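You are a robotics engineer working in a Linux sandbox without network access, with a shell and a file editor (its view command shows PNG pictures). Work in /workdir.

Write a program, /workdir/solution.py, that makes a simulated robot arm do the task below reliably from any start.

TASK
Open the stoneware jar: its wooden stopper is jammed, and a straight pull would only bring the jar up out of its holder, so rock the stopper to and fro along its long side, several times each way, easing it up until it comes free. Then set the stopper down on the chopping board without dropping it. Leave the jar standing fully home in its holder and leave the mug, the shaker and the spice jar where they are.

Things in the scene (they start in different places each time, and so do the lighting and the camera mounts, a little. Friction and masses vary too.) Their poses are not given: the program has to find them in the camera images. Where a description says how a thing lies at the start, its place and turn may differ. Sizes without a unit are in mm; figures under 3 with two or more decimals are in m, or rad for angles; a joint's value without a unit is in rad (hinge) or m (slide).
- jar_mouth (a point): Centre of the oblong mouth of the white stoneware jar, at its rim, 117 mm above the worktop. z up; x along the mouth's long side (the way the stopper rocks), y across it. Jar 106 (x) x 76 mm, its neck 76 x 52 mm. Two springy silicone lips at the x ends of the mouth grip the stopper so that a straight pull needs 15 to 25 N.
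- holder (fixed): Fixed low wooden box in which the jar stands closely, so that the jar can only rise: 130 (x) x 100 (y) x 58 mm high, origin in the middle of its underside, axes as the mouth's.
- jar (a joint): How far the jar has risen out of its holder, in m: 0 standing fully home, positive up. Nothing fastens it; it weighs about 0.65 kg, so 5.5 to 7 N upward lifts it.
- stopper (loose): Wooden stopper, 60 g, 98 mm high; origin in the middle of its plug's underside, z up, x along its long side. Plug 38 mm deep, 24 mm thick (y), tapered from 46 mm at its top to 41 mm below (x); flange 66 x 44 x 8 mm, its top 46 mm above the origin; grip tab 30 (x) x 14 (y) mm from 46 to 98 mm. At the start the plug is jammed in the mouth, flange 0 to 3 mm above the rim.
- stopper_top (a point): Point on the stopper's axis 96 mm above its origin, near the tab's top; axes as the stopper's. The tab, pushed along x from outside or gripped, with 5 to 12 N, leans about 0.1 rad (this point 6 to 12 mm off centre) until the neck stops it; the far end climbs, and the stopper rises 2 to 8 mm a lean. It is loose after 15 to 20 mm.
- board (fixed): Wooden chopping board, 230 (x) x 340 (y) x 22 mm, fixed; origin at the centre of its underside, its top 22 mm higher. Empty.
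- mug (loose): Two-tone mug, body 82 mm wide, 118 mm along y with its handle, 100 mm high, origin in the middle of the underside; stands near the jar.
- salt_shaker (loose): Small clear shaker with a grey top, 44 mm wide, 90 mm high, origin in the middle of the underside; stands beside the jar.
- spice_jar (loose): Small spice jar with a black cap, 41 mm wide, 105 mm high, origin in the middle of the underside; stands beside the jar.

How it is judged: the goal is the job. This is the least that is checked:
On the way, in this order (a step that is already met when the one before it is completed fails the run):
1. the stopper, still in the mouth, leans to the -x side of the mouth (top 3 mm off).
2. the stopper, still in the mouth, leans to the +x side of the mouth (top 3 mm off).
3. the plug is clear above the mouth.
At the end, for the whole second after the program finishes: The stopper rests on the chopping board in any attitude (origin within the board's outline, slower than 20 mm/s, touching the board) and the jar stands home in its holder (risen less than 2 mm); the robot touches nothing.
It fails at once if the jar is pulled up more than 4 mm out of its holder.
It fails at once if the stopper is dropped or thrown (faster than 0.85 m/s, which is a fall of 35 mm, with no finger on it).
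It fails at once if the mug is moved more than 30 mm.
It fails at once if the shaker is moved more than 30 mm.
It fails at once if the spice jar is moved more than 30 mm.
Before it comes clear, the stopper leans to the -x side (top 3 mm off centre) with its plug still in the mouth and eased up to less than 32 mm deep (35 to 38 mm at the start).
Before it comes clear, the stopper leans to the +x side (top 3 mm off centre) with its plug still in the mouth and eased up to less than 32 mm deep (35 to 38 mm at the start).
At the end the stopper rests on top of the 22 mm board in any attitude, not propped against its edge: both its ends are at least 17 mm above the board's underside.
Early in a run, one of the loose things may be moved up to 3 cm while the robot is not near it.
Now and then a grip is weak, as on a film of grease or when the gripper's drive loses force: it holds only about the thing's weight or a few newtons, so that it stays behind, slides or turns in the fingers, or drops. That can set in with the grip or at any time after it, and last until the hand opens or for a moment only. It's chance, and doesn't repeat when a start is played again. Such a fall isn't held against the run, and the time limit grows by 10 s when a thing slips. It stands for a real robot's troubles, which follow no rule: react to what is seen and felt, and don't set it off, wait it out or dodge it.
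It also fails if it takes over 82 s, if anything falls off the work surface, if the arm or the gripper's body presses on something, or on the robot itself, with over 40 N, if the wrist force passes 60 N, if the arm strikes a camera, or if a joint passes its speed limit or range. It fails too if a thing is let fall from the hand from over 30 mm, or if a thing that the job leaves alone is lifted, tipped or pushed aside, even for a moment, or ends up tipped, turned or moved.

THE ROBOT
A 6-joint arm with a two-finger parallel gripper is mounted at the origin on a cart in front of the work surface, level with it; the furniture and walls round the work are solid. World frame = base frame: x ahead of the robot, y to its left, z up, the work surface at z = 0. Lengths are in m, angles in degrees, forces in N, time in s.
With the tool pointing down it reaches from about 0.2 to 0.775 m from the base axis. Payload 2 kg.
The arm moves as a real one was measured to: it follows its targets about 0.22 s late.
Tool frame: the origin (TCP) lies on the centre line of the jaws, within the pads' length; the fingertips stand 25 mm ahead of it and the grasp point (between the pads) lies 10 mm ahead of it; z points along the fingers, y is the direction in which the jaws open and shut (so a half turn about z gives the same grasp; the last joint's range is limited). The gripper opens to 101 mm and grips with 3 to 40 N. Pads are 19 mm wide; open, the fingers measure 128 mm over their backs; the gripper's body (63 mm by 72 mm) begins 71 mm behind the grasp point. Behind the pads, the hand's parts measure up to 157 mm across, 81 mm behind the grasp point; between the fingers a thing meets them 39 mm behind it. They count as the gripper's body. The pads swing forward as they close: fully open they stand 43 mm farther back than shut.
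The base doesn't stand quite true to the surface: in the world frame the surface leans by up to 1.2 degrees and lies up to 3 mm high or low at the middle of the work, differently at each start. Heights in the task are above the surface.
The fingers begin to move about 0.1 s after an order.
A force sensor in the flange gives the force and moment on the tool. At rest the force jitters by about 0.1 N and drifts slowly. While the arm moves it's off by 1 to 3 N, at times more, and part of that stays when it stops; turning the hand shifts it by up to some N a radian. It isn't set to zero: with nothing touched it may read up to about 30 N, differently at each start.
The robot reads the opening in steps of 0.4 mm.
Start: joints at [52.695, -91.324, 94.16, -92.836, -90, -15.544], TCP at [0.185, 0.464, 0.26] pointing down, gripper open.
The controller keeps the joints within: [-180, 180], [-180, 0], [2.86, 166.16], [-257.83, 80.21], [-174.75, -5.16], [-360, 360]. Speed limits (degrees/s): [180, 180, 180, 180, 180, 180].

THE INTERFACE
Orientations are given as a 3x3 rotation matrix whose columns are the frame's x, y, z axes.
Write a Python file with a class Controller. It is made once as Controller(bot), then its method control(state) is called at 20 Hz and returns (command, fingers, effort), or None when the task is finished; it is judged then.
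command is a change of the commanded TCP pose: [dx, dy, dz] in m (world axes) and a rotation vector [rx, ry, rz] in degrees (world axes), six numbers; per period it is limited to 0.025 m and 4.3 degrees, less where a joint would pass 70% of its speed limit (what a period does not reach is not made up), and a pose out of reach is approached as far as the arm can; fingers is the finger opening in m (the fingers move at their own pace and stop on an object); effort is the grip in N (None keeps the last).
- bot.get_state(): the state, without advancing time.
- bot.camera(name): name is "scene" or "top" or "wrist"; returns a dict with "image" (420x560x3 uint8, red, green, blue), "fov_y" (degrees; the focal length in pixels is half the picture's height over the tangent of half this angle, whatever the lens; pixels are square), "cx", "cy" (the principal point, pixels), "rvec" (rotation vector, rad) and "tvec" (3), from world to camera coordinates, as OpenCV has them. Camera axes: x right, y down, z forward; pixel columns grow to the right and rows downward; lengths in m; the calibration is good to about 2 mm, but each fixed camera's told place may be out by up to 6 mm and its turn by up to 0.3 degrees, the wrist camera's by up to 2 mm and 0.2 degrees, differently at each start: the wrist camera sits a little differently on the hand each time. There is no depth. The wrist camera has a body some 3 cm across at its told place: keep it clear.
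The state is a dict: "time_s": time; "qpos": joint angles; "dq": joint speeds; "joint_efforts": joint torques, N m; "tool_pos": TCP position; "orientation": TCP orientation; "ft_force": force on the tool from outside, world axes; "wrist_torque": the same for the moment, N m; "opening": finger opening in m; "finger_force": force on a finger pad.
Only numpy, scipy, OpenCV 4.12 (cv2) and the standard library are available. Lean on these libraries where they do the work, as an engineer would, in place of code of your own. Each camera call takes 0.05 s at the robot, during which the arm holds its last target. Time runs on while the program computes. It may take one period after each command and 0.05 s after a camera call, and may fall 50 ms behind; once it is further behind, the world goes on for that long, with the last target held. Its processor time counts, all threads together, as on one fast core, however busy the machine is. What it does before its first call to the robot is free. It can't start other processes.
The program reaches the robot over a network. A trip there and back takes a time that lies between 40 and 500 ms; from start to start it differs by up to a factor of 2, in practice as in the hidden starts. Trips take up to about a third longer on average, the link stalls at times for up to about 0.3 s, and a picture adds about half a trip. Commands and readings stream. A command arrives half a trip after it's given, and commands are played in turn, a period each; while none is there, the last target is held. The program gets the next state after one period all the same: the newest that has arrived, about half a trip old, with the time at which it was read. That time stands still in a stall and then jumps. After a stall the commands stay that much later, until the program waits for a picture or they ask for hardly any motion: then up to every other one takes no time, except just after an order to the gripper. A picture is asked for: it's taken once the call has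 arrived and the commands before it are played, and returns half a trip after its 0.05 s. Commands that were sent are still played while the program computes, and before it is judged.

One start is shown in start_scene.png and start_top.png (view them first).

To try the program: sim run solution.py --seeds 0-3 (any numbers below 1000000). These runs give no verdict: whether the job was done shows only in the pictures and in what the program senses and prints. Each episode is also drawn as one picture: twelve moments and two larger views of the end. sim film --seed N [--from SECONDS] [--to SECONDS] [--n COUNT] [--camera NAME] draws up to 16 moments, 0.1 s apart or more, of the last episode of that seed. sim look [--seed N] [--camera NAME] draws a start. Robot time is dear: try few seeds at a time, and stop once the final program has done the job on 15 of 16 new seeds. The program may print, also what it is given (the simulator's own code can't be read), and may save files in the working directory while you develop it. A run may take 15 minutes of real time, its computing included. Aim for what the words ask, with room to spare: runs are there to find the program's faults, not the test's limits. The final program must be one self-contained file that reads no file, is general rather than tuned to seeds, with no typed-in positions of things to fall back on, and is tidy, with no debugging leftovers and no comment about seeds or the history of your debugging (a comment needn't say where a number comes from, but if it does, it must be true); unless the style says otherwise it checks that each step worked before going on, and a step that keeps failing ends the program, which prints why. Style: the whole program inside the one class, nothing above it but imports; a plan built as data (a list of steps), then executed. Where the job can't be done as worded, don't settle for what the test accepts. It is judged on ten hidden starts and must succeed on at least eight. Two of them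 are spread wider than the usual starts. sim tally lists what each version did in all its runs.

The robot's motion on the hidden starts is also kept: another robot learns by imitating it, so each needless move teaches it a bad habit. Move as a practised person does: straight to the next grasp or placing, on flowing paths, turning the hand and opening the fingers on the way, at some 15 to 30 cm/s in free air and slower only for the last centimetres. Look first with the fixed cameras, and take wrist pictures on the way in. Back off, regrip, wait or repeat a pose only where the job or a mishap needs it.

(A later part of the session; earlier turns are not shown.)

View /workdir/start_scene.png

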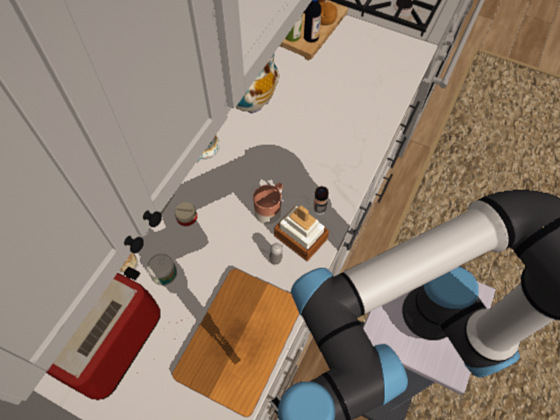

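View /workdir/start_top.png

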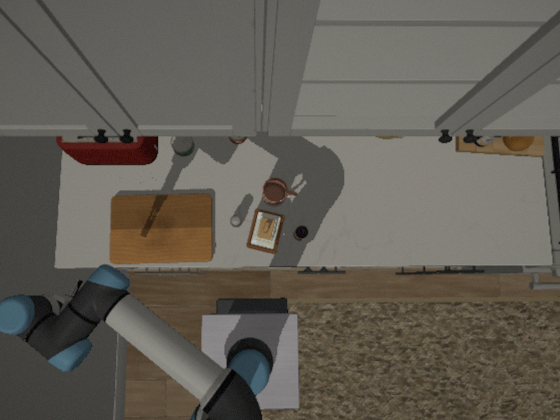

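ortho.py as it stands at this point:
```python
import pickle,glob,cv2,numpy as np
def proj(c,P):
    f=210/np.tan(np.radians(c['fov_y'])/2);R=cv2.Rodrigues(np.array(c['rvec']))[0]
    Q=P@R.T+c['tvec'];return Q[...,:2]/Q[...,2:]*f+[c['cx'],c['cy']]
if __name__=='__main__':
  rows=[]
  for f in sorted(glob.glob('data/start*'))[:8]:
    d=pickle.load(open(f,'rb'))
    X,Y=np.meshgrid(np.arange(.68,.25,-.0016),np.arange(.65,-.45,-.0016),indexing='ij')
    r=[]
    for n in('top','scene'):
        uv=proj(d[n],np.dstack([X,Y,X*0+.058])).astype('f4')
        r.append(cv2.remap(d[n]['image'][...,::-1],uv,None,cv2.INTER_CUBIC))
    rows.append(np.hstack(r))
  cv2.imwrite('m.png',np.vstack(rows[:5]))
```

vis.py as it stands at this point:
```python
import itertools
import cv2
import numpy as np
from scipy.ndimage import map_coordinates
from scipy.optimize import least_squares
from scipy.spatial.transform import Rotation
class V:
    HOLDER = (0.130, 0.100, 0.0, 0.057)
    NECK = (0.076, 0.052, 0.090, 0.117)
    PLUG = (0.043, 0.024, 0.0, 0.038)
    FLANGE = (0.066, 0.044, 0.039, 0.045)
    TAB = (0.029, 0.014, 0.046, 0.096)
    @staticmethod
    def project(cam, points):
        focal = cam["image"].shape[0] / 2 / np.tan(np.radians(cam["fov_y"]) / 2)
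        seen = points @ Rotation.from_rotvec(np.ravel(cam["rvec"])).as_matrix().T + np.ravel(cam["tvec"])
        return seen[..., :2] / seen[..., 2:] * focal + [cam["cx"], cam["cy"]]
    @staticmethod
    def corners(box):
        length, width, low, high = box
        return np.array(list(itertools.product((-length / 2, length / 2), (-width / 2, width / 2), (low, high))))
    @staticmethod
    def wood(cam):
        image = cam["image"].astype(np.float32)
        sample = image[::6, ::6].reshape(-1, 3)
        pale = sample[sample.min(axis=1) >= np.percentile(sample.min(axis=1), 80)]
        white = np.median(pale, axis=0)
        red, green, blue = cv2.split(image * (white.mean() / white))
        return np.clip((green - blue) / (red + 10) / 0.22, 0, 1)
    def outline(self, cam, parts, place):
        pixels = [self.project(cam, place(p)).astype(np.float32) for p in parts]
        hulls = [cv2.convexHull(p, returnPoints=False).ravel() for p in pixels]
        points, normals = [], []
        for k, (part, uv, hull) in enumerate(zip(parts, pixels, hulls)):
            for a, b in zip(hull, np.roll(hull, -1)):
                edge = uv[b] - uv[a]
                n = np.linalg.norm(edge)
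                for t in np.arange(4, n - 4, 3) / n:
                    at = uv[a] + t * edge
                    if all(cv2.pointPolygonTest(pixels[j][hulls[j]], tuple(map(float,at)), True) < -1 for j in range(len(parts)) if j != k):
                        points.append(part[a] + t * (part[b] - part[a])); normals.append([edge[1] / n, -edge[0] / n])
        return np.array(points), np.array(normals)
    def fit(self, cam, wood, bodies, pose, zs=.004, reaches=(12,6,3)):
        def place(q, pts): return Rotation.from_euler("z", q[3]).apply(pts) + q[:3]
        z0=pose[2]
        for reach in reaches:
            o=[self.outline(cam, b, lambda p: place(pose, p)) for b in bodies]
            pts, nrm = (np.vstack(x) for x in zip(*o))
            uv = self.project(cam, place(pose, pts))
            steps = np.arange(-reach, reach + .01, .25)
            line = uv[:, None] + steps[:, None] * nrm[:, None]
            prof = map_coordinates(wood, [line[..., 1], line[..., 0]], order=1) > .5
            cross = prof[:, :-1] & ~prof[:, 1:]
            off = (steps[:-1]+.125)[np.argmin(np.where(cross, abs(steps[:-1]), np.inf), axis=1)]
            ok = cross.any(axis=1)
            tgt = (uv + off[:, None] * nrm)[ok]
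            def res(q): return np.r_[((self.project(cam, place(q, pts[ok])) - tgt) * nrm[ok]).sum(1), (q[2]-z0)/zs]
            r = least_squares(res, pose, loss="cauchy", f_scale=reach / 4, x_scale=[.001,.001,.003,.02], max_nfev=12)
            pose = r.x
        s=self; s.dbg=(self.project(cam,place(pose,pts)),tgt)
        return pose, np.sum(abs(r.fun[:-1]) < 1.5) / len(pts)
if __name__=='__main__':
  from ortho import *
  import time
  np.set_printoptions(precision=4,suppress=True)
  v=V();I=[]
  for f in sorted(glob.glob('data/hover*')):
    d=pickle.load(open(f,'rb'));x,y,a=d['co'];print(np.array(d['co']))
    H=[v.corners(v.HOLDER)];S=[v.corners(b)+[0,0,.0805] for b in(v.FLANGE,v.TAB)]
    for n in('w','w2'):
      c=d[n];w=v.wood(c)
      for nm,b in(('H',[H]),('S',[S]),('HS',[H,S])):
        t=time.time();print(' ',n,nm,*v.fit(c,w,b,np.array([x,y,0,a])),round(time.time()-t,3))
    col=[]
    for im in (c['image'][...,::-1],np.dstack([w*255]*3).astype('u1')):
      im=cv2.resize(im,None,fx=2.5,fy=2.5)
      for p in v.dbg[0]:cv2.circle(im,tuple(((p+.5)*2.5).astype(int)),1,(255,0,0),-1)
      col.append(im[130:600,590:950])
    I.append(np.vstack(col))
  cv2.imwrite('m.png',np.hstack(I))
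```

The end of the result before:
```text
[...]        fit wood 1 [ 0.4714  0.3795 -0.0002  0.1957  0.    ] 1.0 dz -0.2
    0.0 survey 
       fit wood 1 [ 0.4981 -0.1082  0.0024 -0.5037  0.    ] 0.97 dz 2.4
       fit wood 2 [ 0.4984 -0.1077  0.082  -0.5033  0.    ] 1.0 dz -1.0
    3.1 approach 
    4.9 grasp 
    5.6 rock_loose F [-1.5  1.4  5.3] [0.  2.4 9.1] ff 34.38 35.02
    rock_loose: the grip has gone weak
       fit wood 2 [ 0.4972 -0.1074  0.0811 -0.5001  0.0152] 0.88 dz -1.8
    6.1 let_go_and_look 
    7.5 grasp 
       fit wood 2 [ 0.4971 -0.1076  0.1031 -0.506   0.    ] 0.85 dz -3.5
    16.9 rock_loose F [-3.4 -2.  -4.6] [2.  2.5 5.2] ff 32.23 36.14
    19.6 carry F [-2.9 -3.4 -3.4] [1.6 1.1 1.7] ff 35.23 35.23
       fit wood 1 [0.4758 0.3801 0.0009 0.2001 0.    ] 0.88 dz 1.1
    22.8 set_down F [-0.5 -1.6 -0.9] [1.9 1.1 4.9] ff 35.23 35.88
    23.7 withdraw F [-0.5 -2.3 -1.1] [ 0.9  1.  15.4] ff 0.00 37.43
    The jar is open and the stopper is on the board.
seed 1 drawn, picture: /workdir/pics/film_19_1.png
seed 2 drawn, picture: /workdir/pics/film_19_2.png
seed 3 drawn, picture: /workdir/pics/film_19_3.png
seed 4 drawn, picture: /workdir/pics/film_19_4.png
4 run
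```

```bash
cd /workdir; cat > show.py <<'E'
import pickle,sys,numpy as np
np.set_printoptions(precision=2,suppress=True,linewidth=200)
P,L=pickle.load(open(f'data/run_{sys.argv[1]}.pkl','rb'))
for n,l in [x for x in L if float(sys.argv[2])<=x[1][0]<=float(sys.argv[3])][::int(sys.argv[4])]:
    l=l.copy();l[1:7]*=1e3;l[11]*=1e3;print(n[:6],l)
E
python3 show.py 294910 4.5 6 1; echo; python3 show.py 204686 18.1 18.7 1;echo;  python3 show.py 204686 5 14.4 4; echo; python3 show.py 305289 16.5 19.9 2; python3 - <<'E'
import pickle,cv2,numpy as np
R=[]
for k in(204686,305289,294910):
    P,L=pickle.load(open(f'data/run_{k}.pkl','rb'))
    R.append(np.hstack([P[i]['cam']['image'][:330,30:530,::-1] for i in(1,2,-2,-1)]))
cv2.imwrite('m.png',np.vstack(R))
E
```

View /workdir/m.png

```text
grasp [   4.51  498.43 -107.73  168.97  497.08 -107.9   186.26    1.05   -0.06   -0.67    0.     34.12    0.26    0.23   -0.06]
grasp [   4.57  498.43 -107.73  168.97  497.5  -107.83  180.75   -0.33    0.82   -0.39    0.     34.12    0.26    0.26   -0.06]
grasp [   4.61  498.43 -107.73  168.97  497.71 -107.79  177.54    0.42   -0.49    0.2     0.     34.12    0.26    0.24   -0.06]
grasp [   4.67  498.43 -107.73  168.97  497.96 -107.76  174.29   -0.03   -0.1    -0.3     0.     34.12    0.26    0.23   -0.07]
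grasp [   4.72  498.43 -107.73  168.97  498.11 -107.75  172.44   -0.01   -0.49   -0.12    0.     34.12    0.25    0.23   -0.07]
grasp [   4.76  498.43 -107.73  168.97  498.23 -107.76  171.38    0.2    -0.41    0.92    0.     30.86    0.25    0.24   -0.06]
grasp [   4.81  498.43 -107.73  168.97  498.28 -107.74  170.51   -0.03   -0.73    0.45    0.     24.68    0.23    0.23   -0.06]
grasp [   4.87  498.43 -107.73  168.97  498.36 -107.71  169.87    0.35    0.66    0.59    0.     17.42    0.25    0.23   -0.06]
rock_l [   4.92  498.37 -107.7   168.99  498.61 -107.7   169.79    0.02    1.4     5.27   34.38   13.07    0.47    0.27   -0.09]
rock_l [   4.97  498.19 -107.6   169.04  498.69 -107.78  169.77   -0.98    1.62    7.02   34.66   13.07    0.56    0.3    -0.09]
rock_l [   5.02  497.9  -107.44  169.11  498.73 -107.79  169.7    -0.79    1.62    7.7    34.8    13.07    0.56    0.33   -0.09]
rock_l [   5.07  497.53 -107.23  169.21  498.78 -107.8   169.72   -1.32    1.99    7.87   34.89   13.07    0.57    0.36   -0.1 ]
rock_l [   5.11  497.09 -106.99  169.31  498.8  -107.82  169.7    -1.54    1.99    8.19   34.94   13.07    0.57    0.38   -0.1 ]
rock_l [   5.16  496.62 -106.73  169.42  498.8  -107.85  169.7    -1.05    1.83    8.41   34.98   13.07    0.58    0.39   -0.1 ]
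rock_l [   5.21  496.15 -106.47  169.52  498.83 -107.84  169.73   -1.01    2.05    8.66   35.     13.07    0.58    0.39   -0.11]
rock_l [   5.26  495.71 -106.23  169.62  498.82 -107.84  169.73   -1.34    1.49    8.74   35.01   13.07    0.58    0.41   -0.09]
rock_l [   5.32  495.33 -106.02  169.69  498.82 -107.83  169.7    -1.22    1.75    9.05   35.02   13.07    0.58    0.41   -0.1 ]
rock_l [   5.37  495.03 -105.86  169.75  498.8  -107.83  169.71   -1.11    2.14    8.47   35.02   13.07    0.59    0.41   -0.1 ]
rock_l [   5.42  494.85 -105.76  169.78  498.76 -107.8   169.72   -0.85    2.39    8.74   35.02   13.07    0.58    0.41   -0.1 ]
rock_l [   5.47  494.79 -105.72  169.79  498.62 -107.77  169.7    -0.91    1.69    8.43   35.02   13.07    0.54    0.42   -0.1 ]
rock_l [   5.52  494.86 -105.76  169.82  498.38 -107.64  169.69   -0.19    1.36    6.83   34.86   13.07    0.53    0.42   -0.1 ]
let_go [   5.57  494.86 -105.76  169.82  498.03 -107.43  169.53    0.57    1.58    1.     18.29   13.43    0.46    0.04   -0.09]
let_go [   5.62  494.86 -105.76  169.82  497.64 -107.19  169.42    0.39    1.19   -0.13    5.24   13.79    0.44   -0.01   -0.08]
let_go [   5.66  494.86 -105.76  169.82  497.26 -107.    169.37   -0.03    1.72   -0.68    4.11   13.79    0.46    0.05   -0.07]
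let_go [   5.72  494.86 -105.76  169.82  496.79 -106.72  169.44    0.62    0.61    0.63    3.92   13.79    0.47    0.07   -0.07]
let_go [   5.77  494.86 -105.76  169.82  496.36 -106.49  169.49    0.03    0.77   -0.39    3.89   13.79    0.47    0.1    -0.07]
let_go [   5.82  494.86 -105.76  169.82  495.96 -106.25  169.56   -0.18    0.18    0.26    3.88   13.79    0.47    0.13   -0.07]
let_go [   5.86  494.86 -105.76  169.82  495.68 -106.09  169.6     0.32    0.12   -0.33    3.88   13.79    0.45    0.12   -0.06]
let_go [   5.92  494.86 -105.76  169.82  495.38 -105.93  169.72   -0.32    0.51   -0.4     3.88   13.79    0.47    0.16   -0.06]
let_go [   5.96  494.86 -105.76  169.82  495.25 -105.83  169.79   -0.44    0.74   -0.14    3.88   13.79    0.47    0.18   -0.07]

rock_l [  18.1   457.53 -211.45  178.49  451.4  -207.95  177.26   -0.67    2.39   -0.32   34.58   13.07    0.69    0.05    0.01]
rock_l [  18.16  457.09 -211.21  178.64  452.45 -208.51  177.5     0.67    1.29    0.16   34.56   13.07    0.66    0.01    0.01]
rock_l [  18.2   456.48 -210.88  178.82  453.22 -208.94  177.59   -0.15    1.41    0.89   34.55   13.07    0.64   -0.01    0.01]
rock_l [  18.26  455.73 -210.47  179.04  454.22 -209.51  177.78    0.37    2.3     1.11   34.55   13.07    0.62   -0.05   -0.01]
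rock_l [  18.3   454.85 -210.    179.28  454.93 -209.86  177.92   -0.58    2.53    0.35   34.68   13.07    0.73   -0.14   -0.02]
let_go [  18.36  454.85 -210.    179.28  455.8  -210.25  177.96   -0.24    2.15    0.67    6.01   13.79    0.76   -0.22   -0.02]
let_go [  18.41  454.85 -210.    179.28  456.45 -210.63  178.1    -0.11    2.      0.26    4.19   14.16    0.63   -0.23   -0.03]
let_go [  18.45  454.85 -210.    179.28  456.88 -210.88  178.15   -0.09    1.82    0.44    3.94   14.16    0.6    -0.23   -0.03]
let_go [  18.51  454.85 -210.    179.28  457.32 -211.12  178.26    0.26    2.09   -0.72    3.89   14.16    0.6    -0.25   -0.03]
let_go [  18.56  454.85 -210.    179.28  457.49 -211.24  178.31   -0.15    1.75   -0.4     3.88   14.16    0.59   -0.25   -0.03]
let_go [  18.6   454.85 -210.    179.28  457.53 -211.23  178.33    0.05    1.88   -0.92    3.86   14.16    0.57   -0.28   -0.03]
let_go [  18.66  454.85 -210.    179.28  457.38 -211.18  178.41    0.65    1.21   -0.22    3.81   14.16    0.52   -0.37   -0.02]

grasp [   5.02  453.47 -207.77  161.82  453.58 -207.76  162.61   -0.16    0.94   -0.55    0.     19.6     0.15    0.06   -0.02]
rock_l [   5.21  452.6  -207.28  162.06  453.83 -207.52  162.23    0.83    2.78    5.29   35.1    13.07    1.22   -0.35    0.07]
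rock_l [   5.42  450.83 -206.29  162.47  453.85 -207.53  162.24    0.78    3.42    5.71   35.19   13.07    1.26   -0.34    0.08]
rock_l [   5.62  449.95 -205.77  162.65  453.27 -207.18  162.21    2.      2.32    3.56   34.94   13.07    1.16   -0.49    0.12]
rock_l [   5.83  451.03 -206.33  163.02  452.04 -206.5   162.79    5.34    0.38    4.26   35.03   13.07    0.69   -1.41    0.12]
rock_l [   6.03  453.75 -207.76  163.83  451.16 -206.06  163.32    7.72    0.04    2.48   34.7    13.07    0.35   -2.08    0.11]
rock_l [   6.22  456.76 -209.34  164.5   451.36 -206.07  163.27    6.21   -0.04   -0.3    34.49   13.07    0.39   -1.73    0.06]
rock_l [   6.42  458.44 -210.22  164.78  453.14 -207.03  163.69   -0.13    3.05    2.12   35.1    13.07    1.08   -0.37    0.07]
rock_l [   6.62  457.88 -209.89  165.04  456.06 -208.63  164.52   -1.07    3.      5.68   35.63   13.07    1.07   -0.3     0.05]
rock_l [   6.83  455.31 -208.48  165.9   458.07 -209.72  164.91   -0.41    2.99    4.32   35.36   13.07    0.94   -0.2     0.01]
rock_l [   7.03  451.85 -206.59  166.78  458.24 -209.85  165.16   -0.26    3.09    3.68   35.46   13.07    0.87   -0.2     0.02]
rock_l [   7.22  449.13 -205.11  167.28  456.5  -208.94  165.54    1.23    1.36   -0.28   34.82   13.07    0.55   -0.37    0.03]
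rock_l [   7.42  448.5  -204.77  167.41  453.49 -207.32  166.6     1.22    0.06    1.81   35.22   13.07    0.67   -0.22    0.03]
rock_l [   7.62  450.25 -205.71  168.02  450.52 -205.66  167.22    1.41    0.4     1.88   35.23   13.07    0.58   -0.21    0.04]
rock_l [   7.82  453.61 -207.52  168.97  449.2  -204.99  167.75    1.4     1.05    2.71   35.4    13.07    0.56   -0.24    0.04]
rock_l [   8.03  457.06 -209.38  169.68  449.76 -205.24  167.81    1.19    0.46   -1.43   34.66   13.07    0.47   -0.17    0.01]
rock_l [   8.23  458.93 -210.39  169.96  452.64 -206.85  168.68   -1.53    1.97    2.38   35.39   13.07    0.59   -0.12    0.04]
rock_l [   8.43  458.3  -210.05  170.22  455.94 -208.65  169.62    0.09    1.52    4.98   35.82   13.07    0.73    0.05    0.04]
rock_l [   8.62  455.48 -208.53  171.09  458.29 -209.92  170.08   -2.26    1.43    3.83   35.8    13.07    0.73    0.14    0.  ]
rock_l [   8.82  451.7  -206.49  171.98  458.7  -210.17  170.38    0.17    0.65    2.9    35.67   13.07    0.49   -0.23    0.01]
rock_l [   9.02  448.74 -204.9   172.46  456.75 -209.11  170.69    0.62   -0.51   -1.2    34.9    13.07    0.21   -0.38    0.02]
rock_l [   9.23  448.05 -204.53  172.58  453.28 -207.29  171.87    1.76    0.6     2.32   35.47   13.07    0.37   -0.2     0.02]
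rock_l [   9.43  449.95 -205.55  173.2   450.22 -205.63  172.54    1.3     0.07    3.03   35.52   13.07    0.31   -0.2     0.02]
rock_l [   9.62  453.61 -207.52  174.17  448.77 -204.85  172.99    0.12    0.49    4.54   35.74   13.07    0.41   -0.04    0.02]
rock_l [   9.82  457.35 -209.54  174.87  449.41 -205.15  173.08    0.13    0.38   -0.7    35.07   13.07    0.38    0.06   -0.01]
rock_l [  10.03  459.38 -210.63  175.13  451.21 -206.16  173.65   -2.26    2.77    4.29   35.6    13.07    0.5     0.29    0.01]
rock_l [  10.22  458.7  -210.27  175.4   454.52 -207.99  174.53   -1.92    1.05    3.04   35.54   13.07    0.54    0.4     0.02]
rock_l [  10.43  455.64 -208.62  176.29  457.79 -209.76  175.21   -2.56    1.67    6.31   35.99   13.07    0.67    0.48    0.01]
rock_l [  10.63  451.54 -206.41  177.18  459.1  -210.44  175.35   -2.32    1.13    2.43   35.67   13.07    0.44    0.25   -0.  ]
rock_l [  10.82  448.34 -204.68  177.64  458.08 -209.89  175.5     2.07   -1.95   -2.25   34.9    13.07   -0.19   -0.7    -0.01]
rock_l [  11.03  447.6  -204.29  177.76  454.99 -208.27  176.57    1.32   -1.16    1.64   35.27   13.07   -0.01   -0.48   -0.  ]
rock_l [  11.22  449.66 -205.39  178.39  451.32 -206.29  177.36    0.53    0.2     1.68   35.36   13.07    0.1    -0.13   -0.01]
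rock_l [  11.42  453.61 -207.52  179.37  448.64 -204.84  177.82    1.05   -0.16    1.94   35.37   13.07    0.1    -0.11   -0.  ]
rock_l [  11.62  457.65 -209.7   180.06  448.38 -204.64  177.98    1.24   -0.03   -1.32   35.15   13.07    0.08   -0.02   -0.02]
rock_l [  11.82  459.83 -210.88  180.31  450.7  -205.92  178.64    0.47   -0.98   -0.9    35.11   13.07    0.07   -0.11   -0.01]
rock_l [  12.03  459.1  -210.48  180.58  454.55 -208.05  179.48    0.77   -0.44   -1.58   35.1    13.07    0.06   -0.15   -0.01]
rock_l [  12.22  455.8  -208.7   181.49  458.04 -209.98  180.02    1.59   -0.93   -1.36   35.1    13.07   -0.04   -0.32   -0.02]
rock_l [  12.43  451.39 -206.33  182.38  459.53 -210.71  180.25    1.11   -0.26   -1.51   35.1    13.07   -0.12   -0.44   -0.01]
rock_l [  12.62  447.94 -204.47  182.82  458.29 -210.06  180.73   -0.01   -1.13   -0.44   35.04   13.07   -0.07   -0.33   -0.02]
rock_l [  12.82  447.15 -204.04  182.93  454.87 -208.23  181.63   -0.36    0.47    0.4    35.14   13.07    0.11   -0.05   -0.02]
rock_l [  13.03  449.36 -205.24  183.58  450.81 -206.04  182.4    -0.      0.42   -0.21   35.14   13.07    0.21    0.13   -0.01]
rock_l [  13.22  453.61 -207.52  184.57  448.03 -204.48  182.8    -0.51    0.12   -0.53   35.13   13.07    0.22    0.17   -0.01]
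rock_l [  13.42  457.94 -209.86  185.25  447.82 -204.33  183.01   -0.5    -0.67   -0.87   35.14   13.07    0.2     0.14   -0.01]
rock_l [  13.62  460.28 -211.12  185.48  450.41 -205.79  183.82    0.37   -0.04   -0.58   35.15   13.07    0.23    0.18   -0.01]
rock_l [  13.82  459.55 -210.72  185.74  454.55 -208.04  184.66    0.18   -1.19   -0.88   35.14   13.07    0.16    0.05   -0.01]
rock_l [  14.01  456.62 -209.14  186.53  458.06 -209.95  185.17   -1.12   -0.81   -1.11   35.14   13.07    0.11   -0.07   -0.02]
rock_l [  14.22  454.   -207.73  187.1   459.91 -210.91  185.44    0.63    0.05   -0.59   35.13   13.07    0.04   -0.15   -0.02]

carry [ 16.5  446.81 299.3  141.71 448.12 219.12 232.52  -1.77   0.41   1.21  35.29  13.07   0.03   0.12  -0.  ]
carry [ 16.61 446.81 300.43 138.95 448.24 246.84 218.96  -1.02   0.75   2.65  35.29  13.07   0.08   0.11   0.  ]
set_do [ 16.69 446.81 300.46 138.11 448.21 263.63 203.16  -0.32  -1.1   -0.3   35.3   13.07   0.06   0.13  -0.01]
set_do [ 17.26 446.81 300.46 134.36 446.8  299.87 139.94   0.75   0.44  -1.89  35.29  13.07  -0.03   0.13  -0.01]
set_do [ 17.37 446.81 300.46 127.61 446.77 300.23 139.19   0.08   0.51  -1.06  35.29  13.07  -0.03   0.13  -0.  ]
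set_do [ 17.47 446.81 300.46 121.   446.78 300.36 138.96  -0.12   0.8   -1.08  35.29  13.07  -0.03   0.14  -0.01]
set_do [ 17.56 446.81 300.46 116.76 446.81 300.4  138.78  -0.16   0.9   -1.13  35.29  13.07  -0.03   0.13  -0.01]
set_do [ 17.66 446.81 300.46 114.05 446.86 300.43 137.59   0.51  -0.36  -1.04  35.29  13.07  -0.04   0.12  -0.01]
set_do [ 17.77 446.81 300.46 112.32 446.86 300.46 133.56   0.96   0.85  -1.69  35.29  13.07  -0.04   0.14  -0.01]
set_do [ 17.87 446.81 300.46 111.21 446.87 300.45 128.63  -0.55   1.64  -1.84  35.29  13.07  -0.03   0.13  -0.01]
set_do [ 17.98 446.81 300.46 110.5  446.81 300.42 122.77   0.59   0.66  -1.42  35.29  13.07  -0.04   0.14  -0.01]
set_do [ 18.07 446.81 300.46 110.04 446.79 300.43 118.9    0.11  -0.63  -1.45  35.29  13.07  -0.05   0.13  -0.02]
set_do [ 18.17 446.81 300.46 109.64 446.75 300.45 115.7    1.43  -0.81  -1.32  35.29  13.07  -0.05   0.13  -0.02]
set_do [ 18.27 446.81 300.46 109.24 446.76 300.45 113.36   0.88   0.11  -0.86  35.29  13.07  -0.05   0.12  -0.02]
set_do [ 18.37 446.81 300.46 108.84 446.8  300.41 112.     1.     0.22  -1.06  35.29  13.07  -0.05   0.12  -0.01]
set_do [ 18.48 446.81 300.46 108.44 446.78 300.44 110.93   0.84  -0.15  -2.13  35.29  13.07  -0.05   0.13  -0.01]
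set_do [ 18.57 446.81 300.46 108.04 446.76 300.46 110.35   1.1   -0.1   -1.3   35.29  13.07  -0.05   0.13  -0.02]
set_do [ 18.67 446.81 300.46 107.64 446.77 300.46 109.83   0.64   0.77  -1.74  35.29  13.07  -0.04   0.13  -0.01]
set_do [ 18.77 446.81 300.46 107.24 446.8  300.44 109.39  -0.09   0.76  -0.02  35.4   13.07  -0.07   0.21  -0.01]
set_do [ 18.88 446.81 300.46 106.84 446.9  300.48 109.25  -2.04   0.     5.9   36.46  13.07  -0.33   0.81  -0.03]
withdr [ 18.95 446.81 300.46 106.84 447.03 300.55 109.25  -3.65  -0.7    9.59  37.06  13.07  -0.51   1.21  -0.05]
withdr [ 19.07 446.81 300.46 106.84 447.11 300.6  109.1   -5.92  -1.5   16.08  38.07  13.07  -0.82   1.91  -0.08]
withdr [ 19.16 446.81 300.46 106.97 447.2  300.67 109.04  -7.51  -1.74  19.7   38.71  13.07  -0.78   2.24  -0.07]
withdr [ 19.24 446.81 300.46 110.89 447.29 300.75 108.93  -8.84  -2.23  24.14  39.17  13.07  -0.87   2.53  -0.08]
withdr [ 19.37 446.81 300.46 123.06 447.01 300.6  107.77  -0.42   0.02  -1.19   0.    19.24  -0.05   0.16  -0.02]
withdr [ 19.46 446.81 300.46 141.84 446.83 300.43 107.03   0.15   0.08  -0.85   0.    30.86  -0.05   0.13  -0.02]
withdr [ 19.56 446.81 300.46 160.62 446.82 300.46 106.91   0.3    0.02  -0.61   0.    43.56  -0.05   0.13  -0.01]
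withdr [ 19.67 446.81 300.46 172.79 446.78 300.41 107.55   0.58   0.43  -1.03   0.    53.72  -0.04   0.11  -0.02]
withdr [ 19.77 446.81 300.46 176.71 446.71 300.37 111.44   1.19  -0.55  -1.19   0.    54.09  -0.04   0.13  -0.02]
withdr [ 19.85 446.81 300.46 176.84 446.76 300.43 119.05   1.47  -0.42  -2.19   0.    54.09  -0.04   0.12  -0.01]
```

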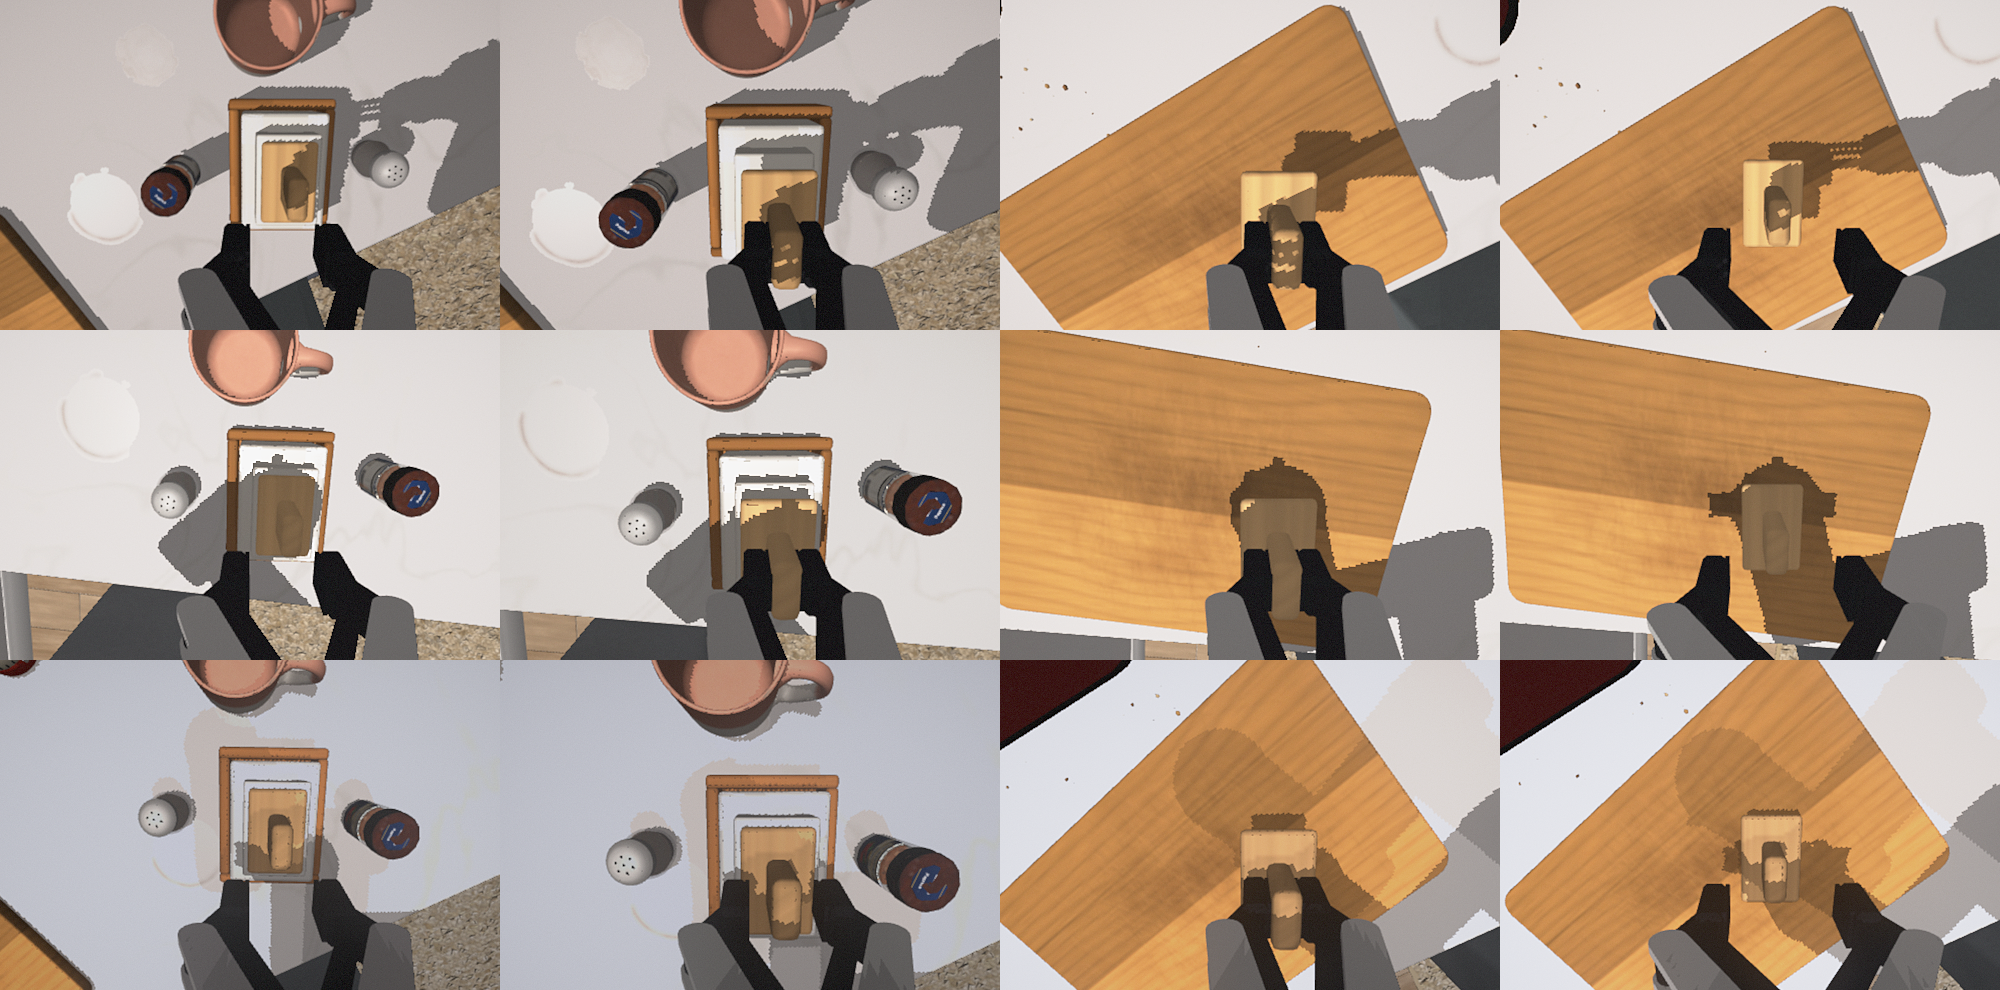

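```bash
cd /workdir; cat > t2.py <<'E'
import pickle,cv2,numpy as np,glob
I=[]
for k in(204686,305289,294910):
    P,L=pickle.load(open(f'data/run_{k}.pkl','rb'));I+=[P[i]['cam']['image'] for i in(2,-1)]
I.append(pickle.load(open('data/hover_315571.pkl','rb'))['w']['image'])
R=[]
for im in I:
    image=im.astype('f4');s=image[::6,::6].reshape(-1,3);p=s.min(1);w=np.median(s[p>=np.percentile(p,90)],0)
    r,g,b=cv2.split(cv2.GaussianBlur(image*(w.mean()/w),(0,0),.7))
    wood=(g-b)/(r+10)>.11
    hue=(g-b)/np.maximum(r-b,1)
    print(np.histogram((g/(r+1))[wood&(r>32)],np.arange(.5,.92,.02))[0]//100)
    cm=lambda x:cv2.applyColorMap(np.clip(x*255,0,255).astype('u1'),cv2.COLORMAP_JET)*wood[...,None]
    R.append(np.vstack([x[0:330,170:450] for x in(im[...,::-1],cm((g/(r+1)-.5)/.4),cm((b/(r+1)-.15)/.5),cm((hue-.35)/.4))]))
cv2.imwrite('m.png',np.hstack(R))
E
python3 t2.py
```

View /workdir/m.png

```text
[ 0  0  0  0  0  0  0  0  6 24 19 85 13  3 15 41  6 14 21 39]
[  0   0   0   0   0   0   0   0   0   6 559 184  33   4  25   6   7  16
   8   5]
[ 0  0  0  0  0  0  0  0 16 11  9 34  3  2  6 47  7 24 17 53]
[  0   0   0   0   0   0   0   0   0   0 289 428 169  54   4  51  11  12
   5  18]
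[ 0  0  0  0  0  0  0 15 19 34 29 45 52 34  4  1  1  2 11 43]
[  0   0   0   0   0   0   0   0  13 580  91  37  63  58  21   3   1   3
   5  20]
[ 0  0  0  0  0  0  0  0  3 10  4  2  5  0  3 29 45 26 38 64]
```

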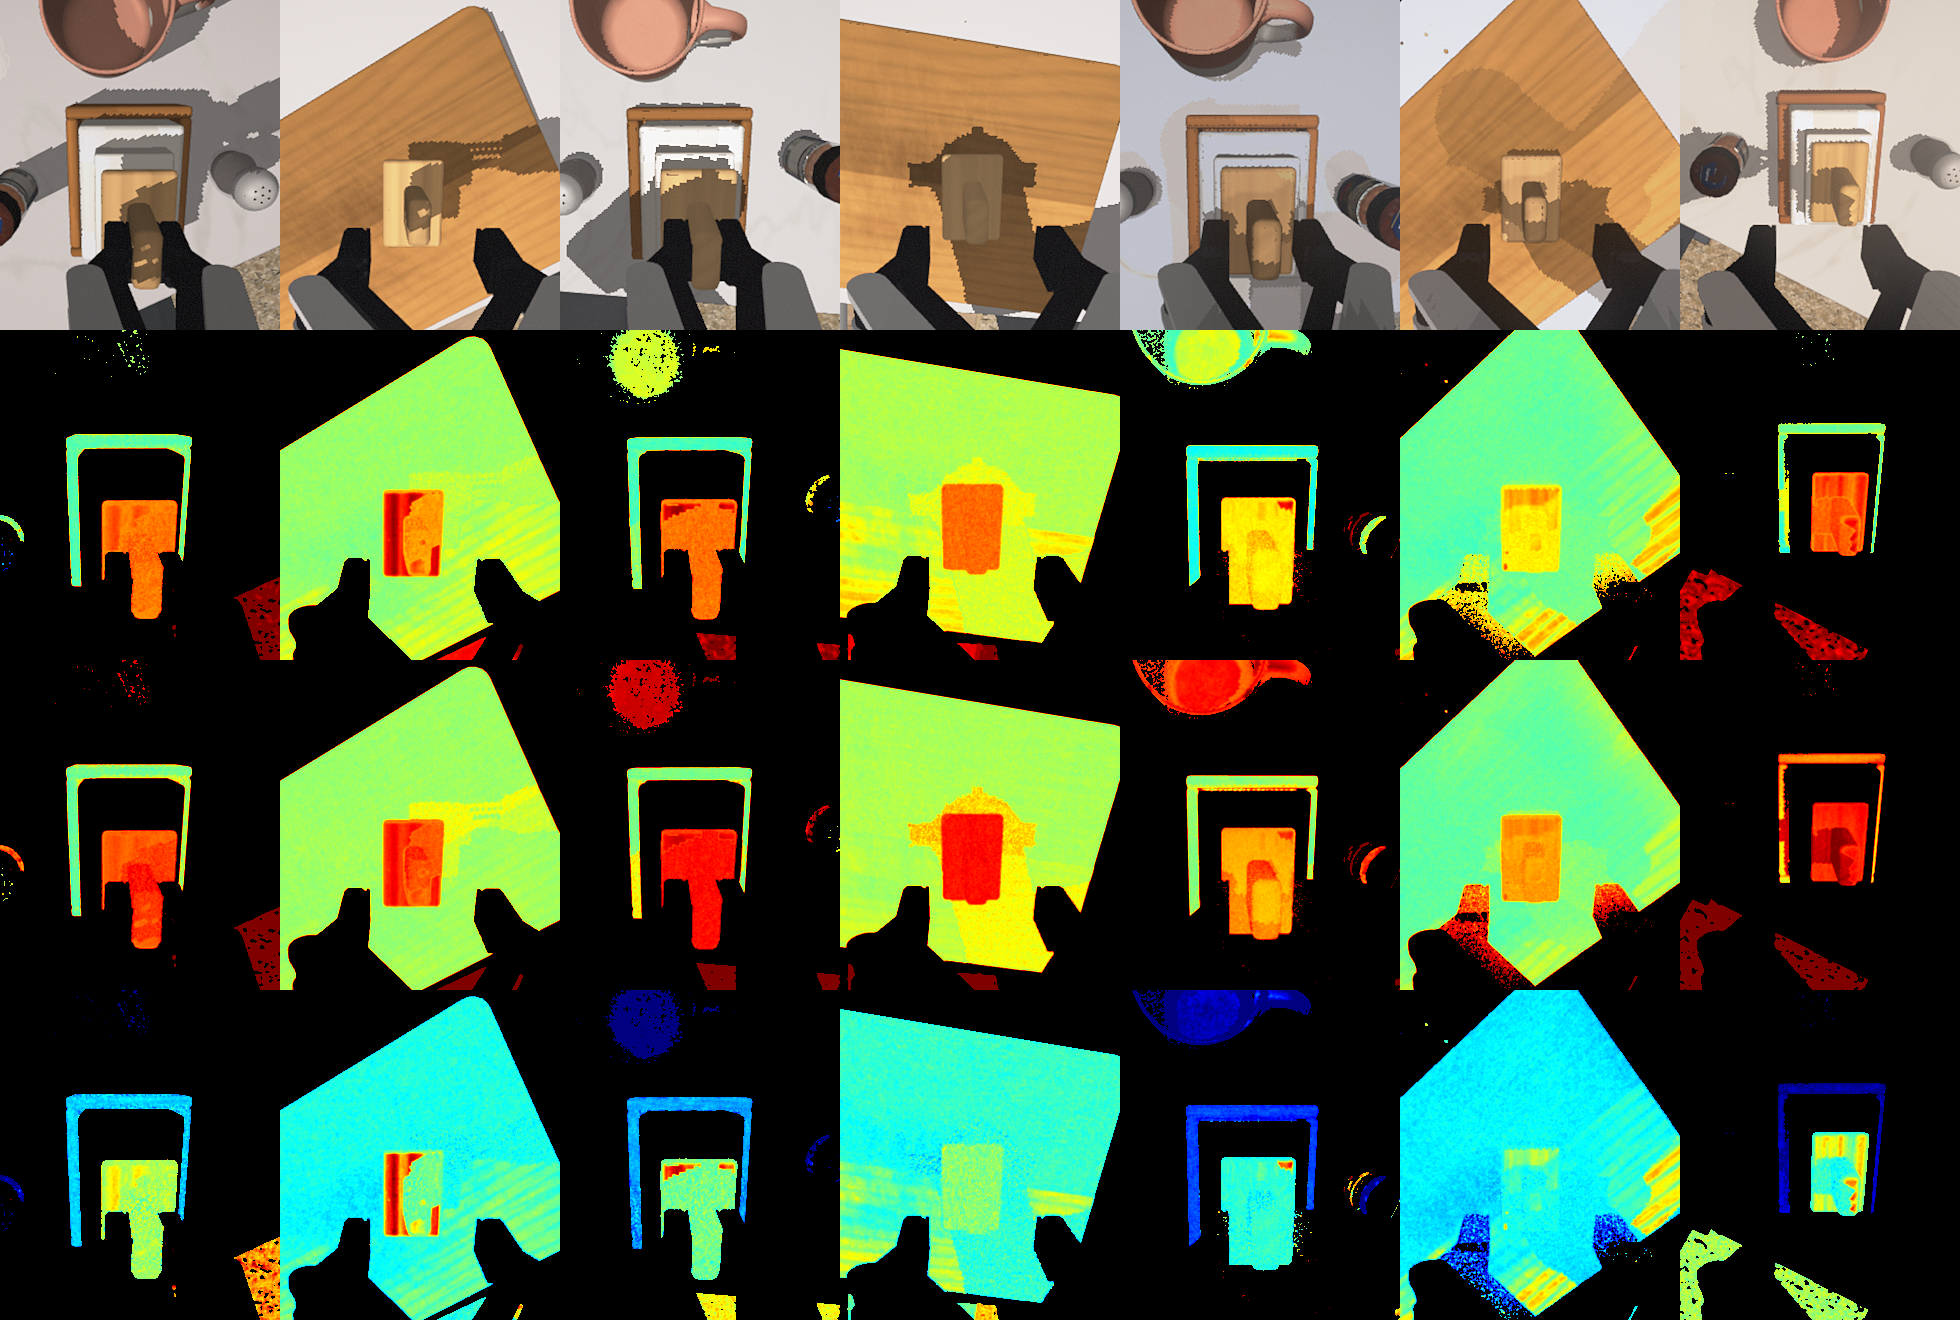

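```bash
cd /workdir; cat > t3.py <<'E'
from ortho import *
np.set_printoptions(precision=2,suppress=True,linewidth=200)
def st(p):
    p=cv2.GaussianBlur(p.astype('f4'),(0,0),.7).reshape(-1,3);return np.r_[np.percentile(p[:,1]/p[:,0],[3,50,97]),np.percentile(p[:,2]/p[:,0],[3,50,97])]
def patch(c,x,y,z,a,u,v):
    U,V=np.meshgrid(np.linspace(*u,25),np.linspace(*v,25));P=np.dstack([x+U*np.cos(a)-V*np.sin(a),y+U*np.sin(a)+V*np.cos(a),U*0+z])
    return cv2.remap(c['image'],proj(c,P).astype('f4'),None,1)
for f in sorted(glob.glob('data/start*')):
    d=pickle.load(open(f,'rb'));im=d['wrist']['image'];m=(im[...,2]<.6*im[...,0])&(np.arange(560)>440)&(im[...,0]>60)
    m=cv2.erode(m.astype('u1'),np.ones((7,7)))>0
    print(f[-10:],'board',st(im[m][:,None]) if m.sum()>50 else '','top counter',st(d['top']['image'][180:250,430:520]),'finger',np.percentile(im[370:410,260:400],[50,99]))
for f in sorted(glob.glob('data/hover*')):
    d=pickle.load(open(f,'rb'));im=d['w2']['image']
    print(f[-10:],'stopper',st(im[145:190,300:332]),'counter',st(im[10:80,420:540]))
E
python3 t3.py
```

```text
204686.pkl board [0.69 0.7  0.73 0.39 0.4  0.42] top counter [0.98 0.99 0.99 0.94 0.95 0.95] finger [27. 35.]
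250837.pkl board [0.71 0.72 0.74 0.41 0.43 0.44] top counter [0.99 1.   1.   0.96 0.96 0.97] finger [27. 36.]
294910.pkl board [0.69 0.74 0.79 0.39 0.42 0.46] top counter [1.04 1.05 1.05 1.07 1.08 1.08] finger [21. 31.]
295955.pkl board [0.68 0.74 0.79 0.37 0.4  0.43] top counter [1.04 1.05 1.05 1.03 1.05 1.05] finger [17. 29.]
305289.pkl board [0.7  0.71 0.74 0.4  0.41 0.42] top counter [0.99 0.99 1.   0.98 0.98 0.99] finger [23. 32.]
315571.pkl board [0.68 0.7  0.73 0.37 0.4  0.44] top counter [0.97 0.97 0.98 0.89 0.9  0.9 ] finger [24. 33.]
534914.pkl board [0.69 0.71 0.73 0.39 0.4  0.42] top counter [0.99 1.   1.01 0.97 0.97 0.98] finger [18. 28.]
573942.pkl board [0.7  0.73 0.77 0.4  0.42 0.44] top counter [1.02 1.02 1.03 1.05 1.05 1.06] finger [20. 30.]
204686.pkl stopper [0.77 0.78 0.8  0.51 0.53 0.56] counter [0.96 0.97 0.97 0.94 0.95 0.96]
250837.pkl stopper [0.77 0.78 0.79 0.56 0.58 0.59] counter [0.97 0.98 0.98 0.97 0.98 0.98]
294910.pkl stopper [0.76 0.78 0.97 0.53 0.58 0.95] counter [1.01 1.01 1.01 1.03 1.05 1.05]
305289.pkl stopper [0.79 0.8  0.99 0.56 0.58 0.97] counter [0.98 0.98 0.98 0.97 0.97 0.97]
315571.pkl stopper [0.76 0.78 0.8  0.51 0.52 0.59] counter [0.94 0.95 0.95 0.89 0.9  0.9 ]
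```

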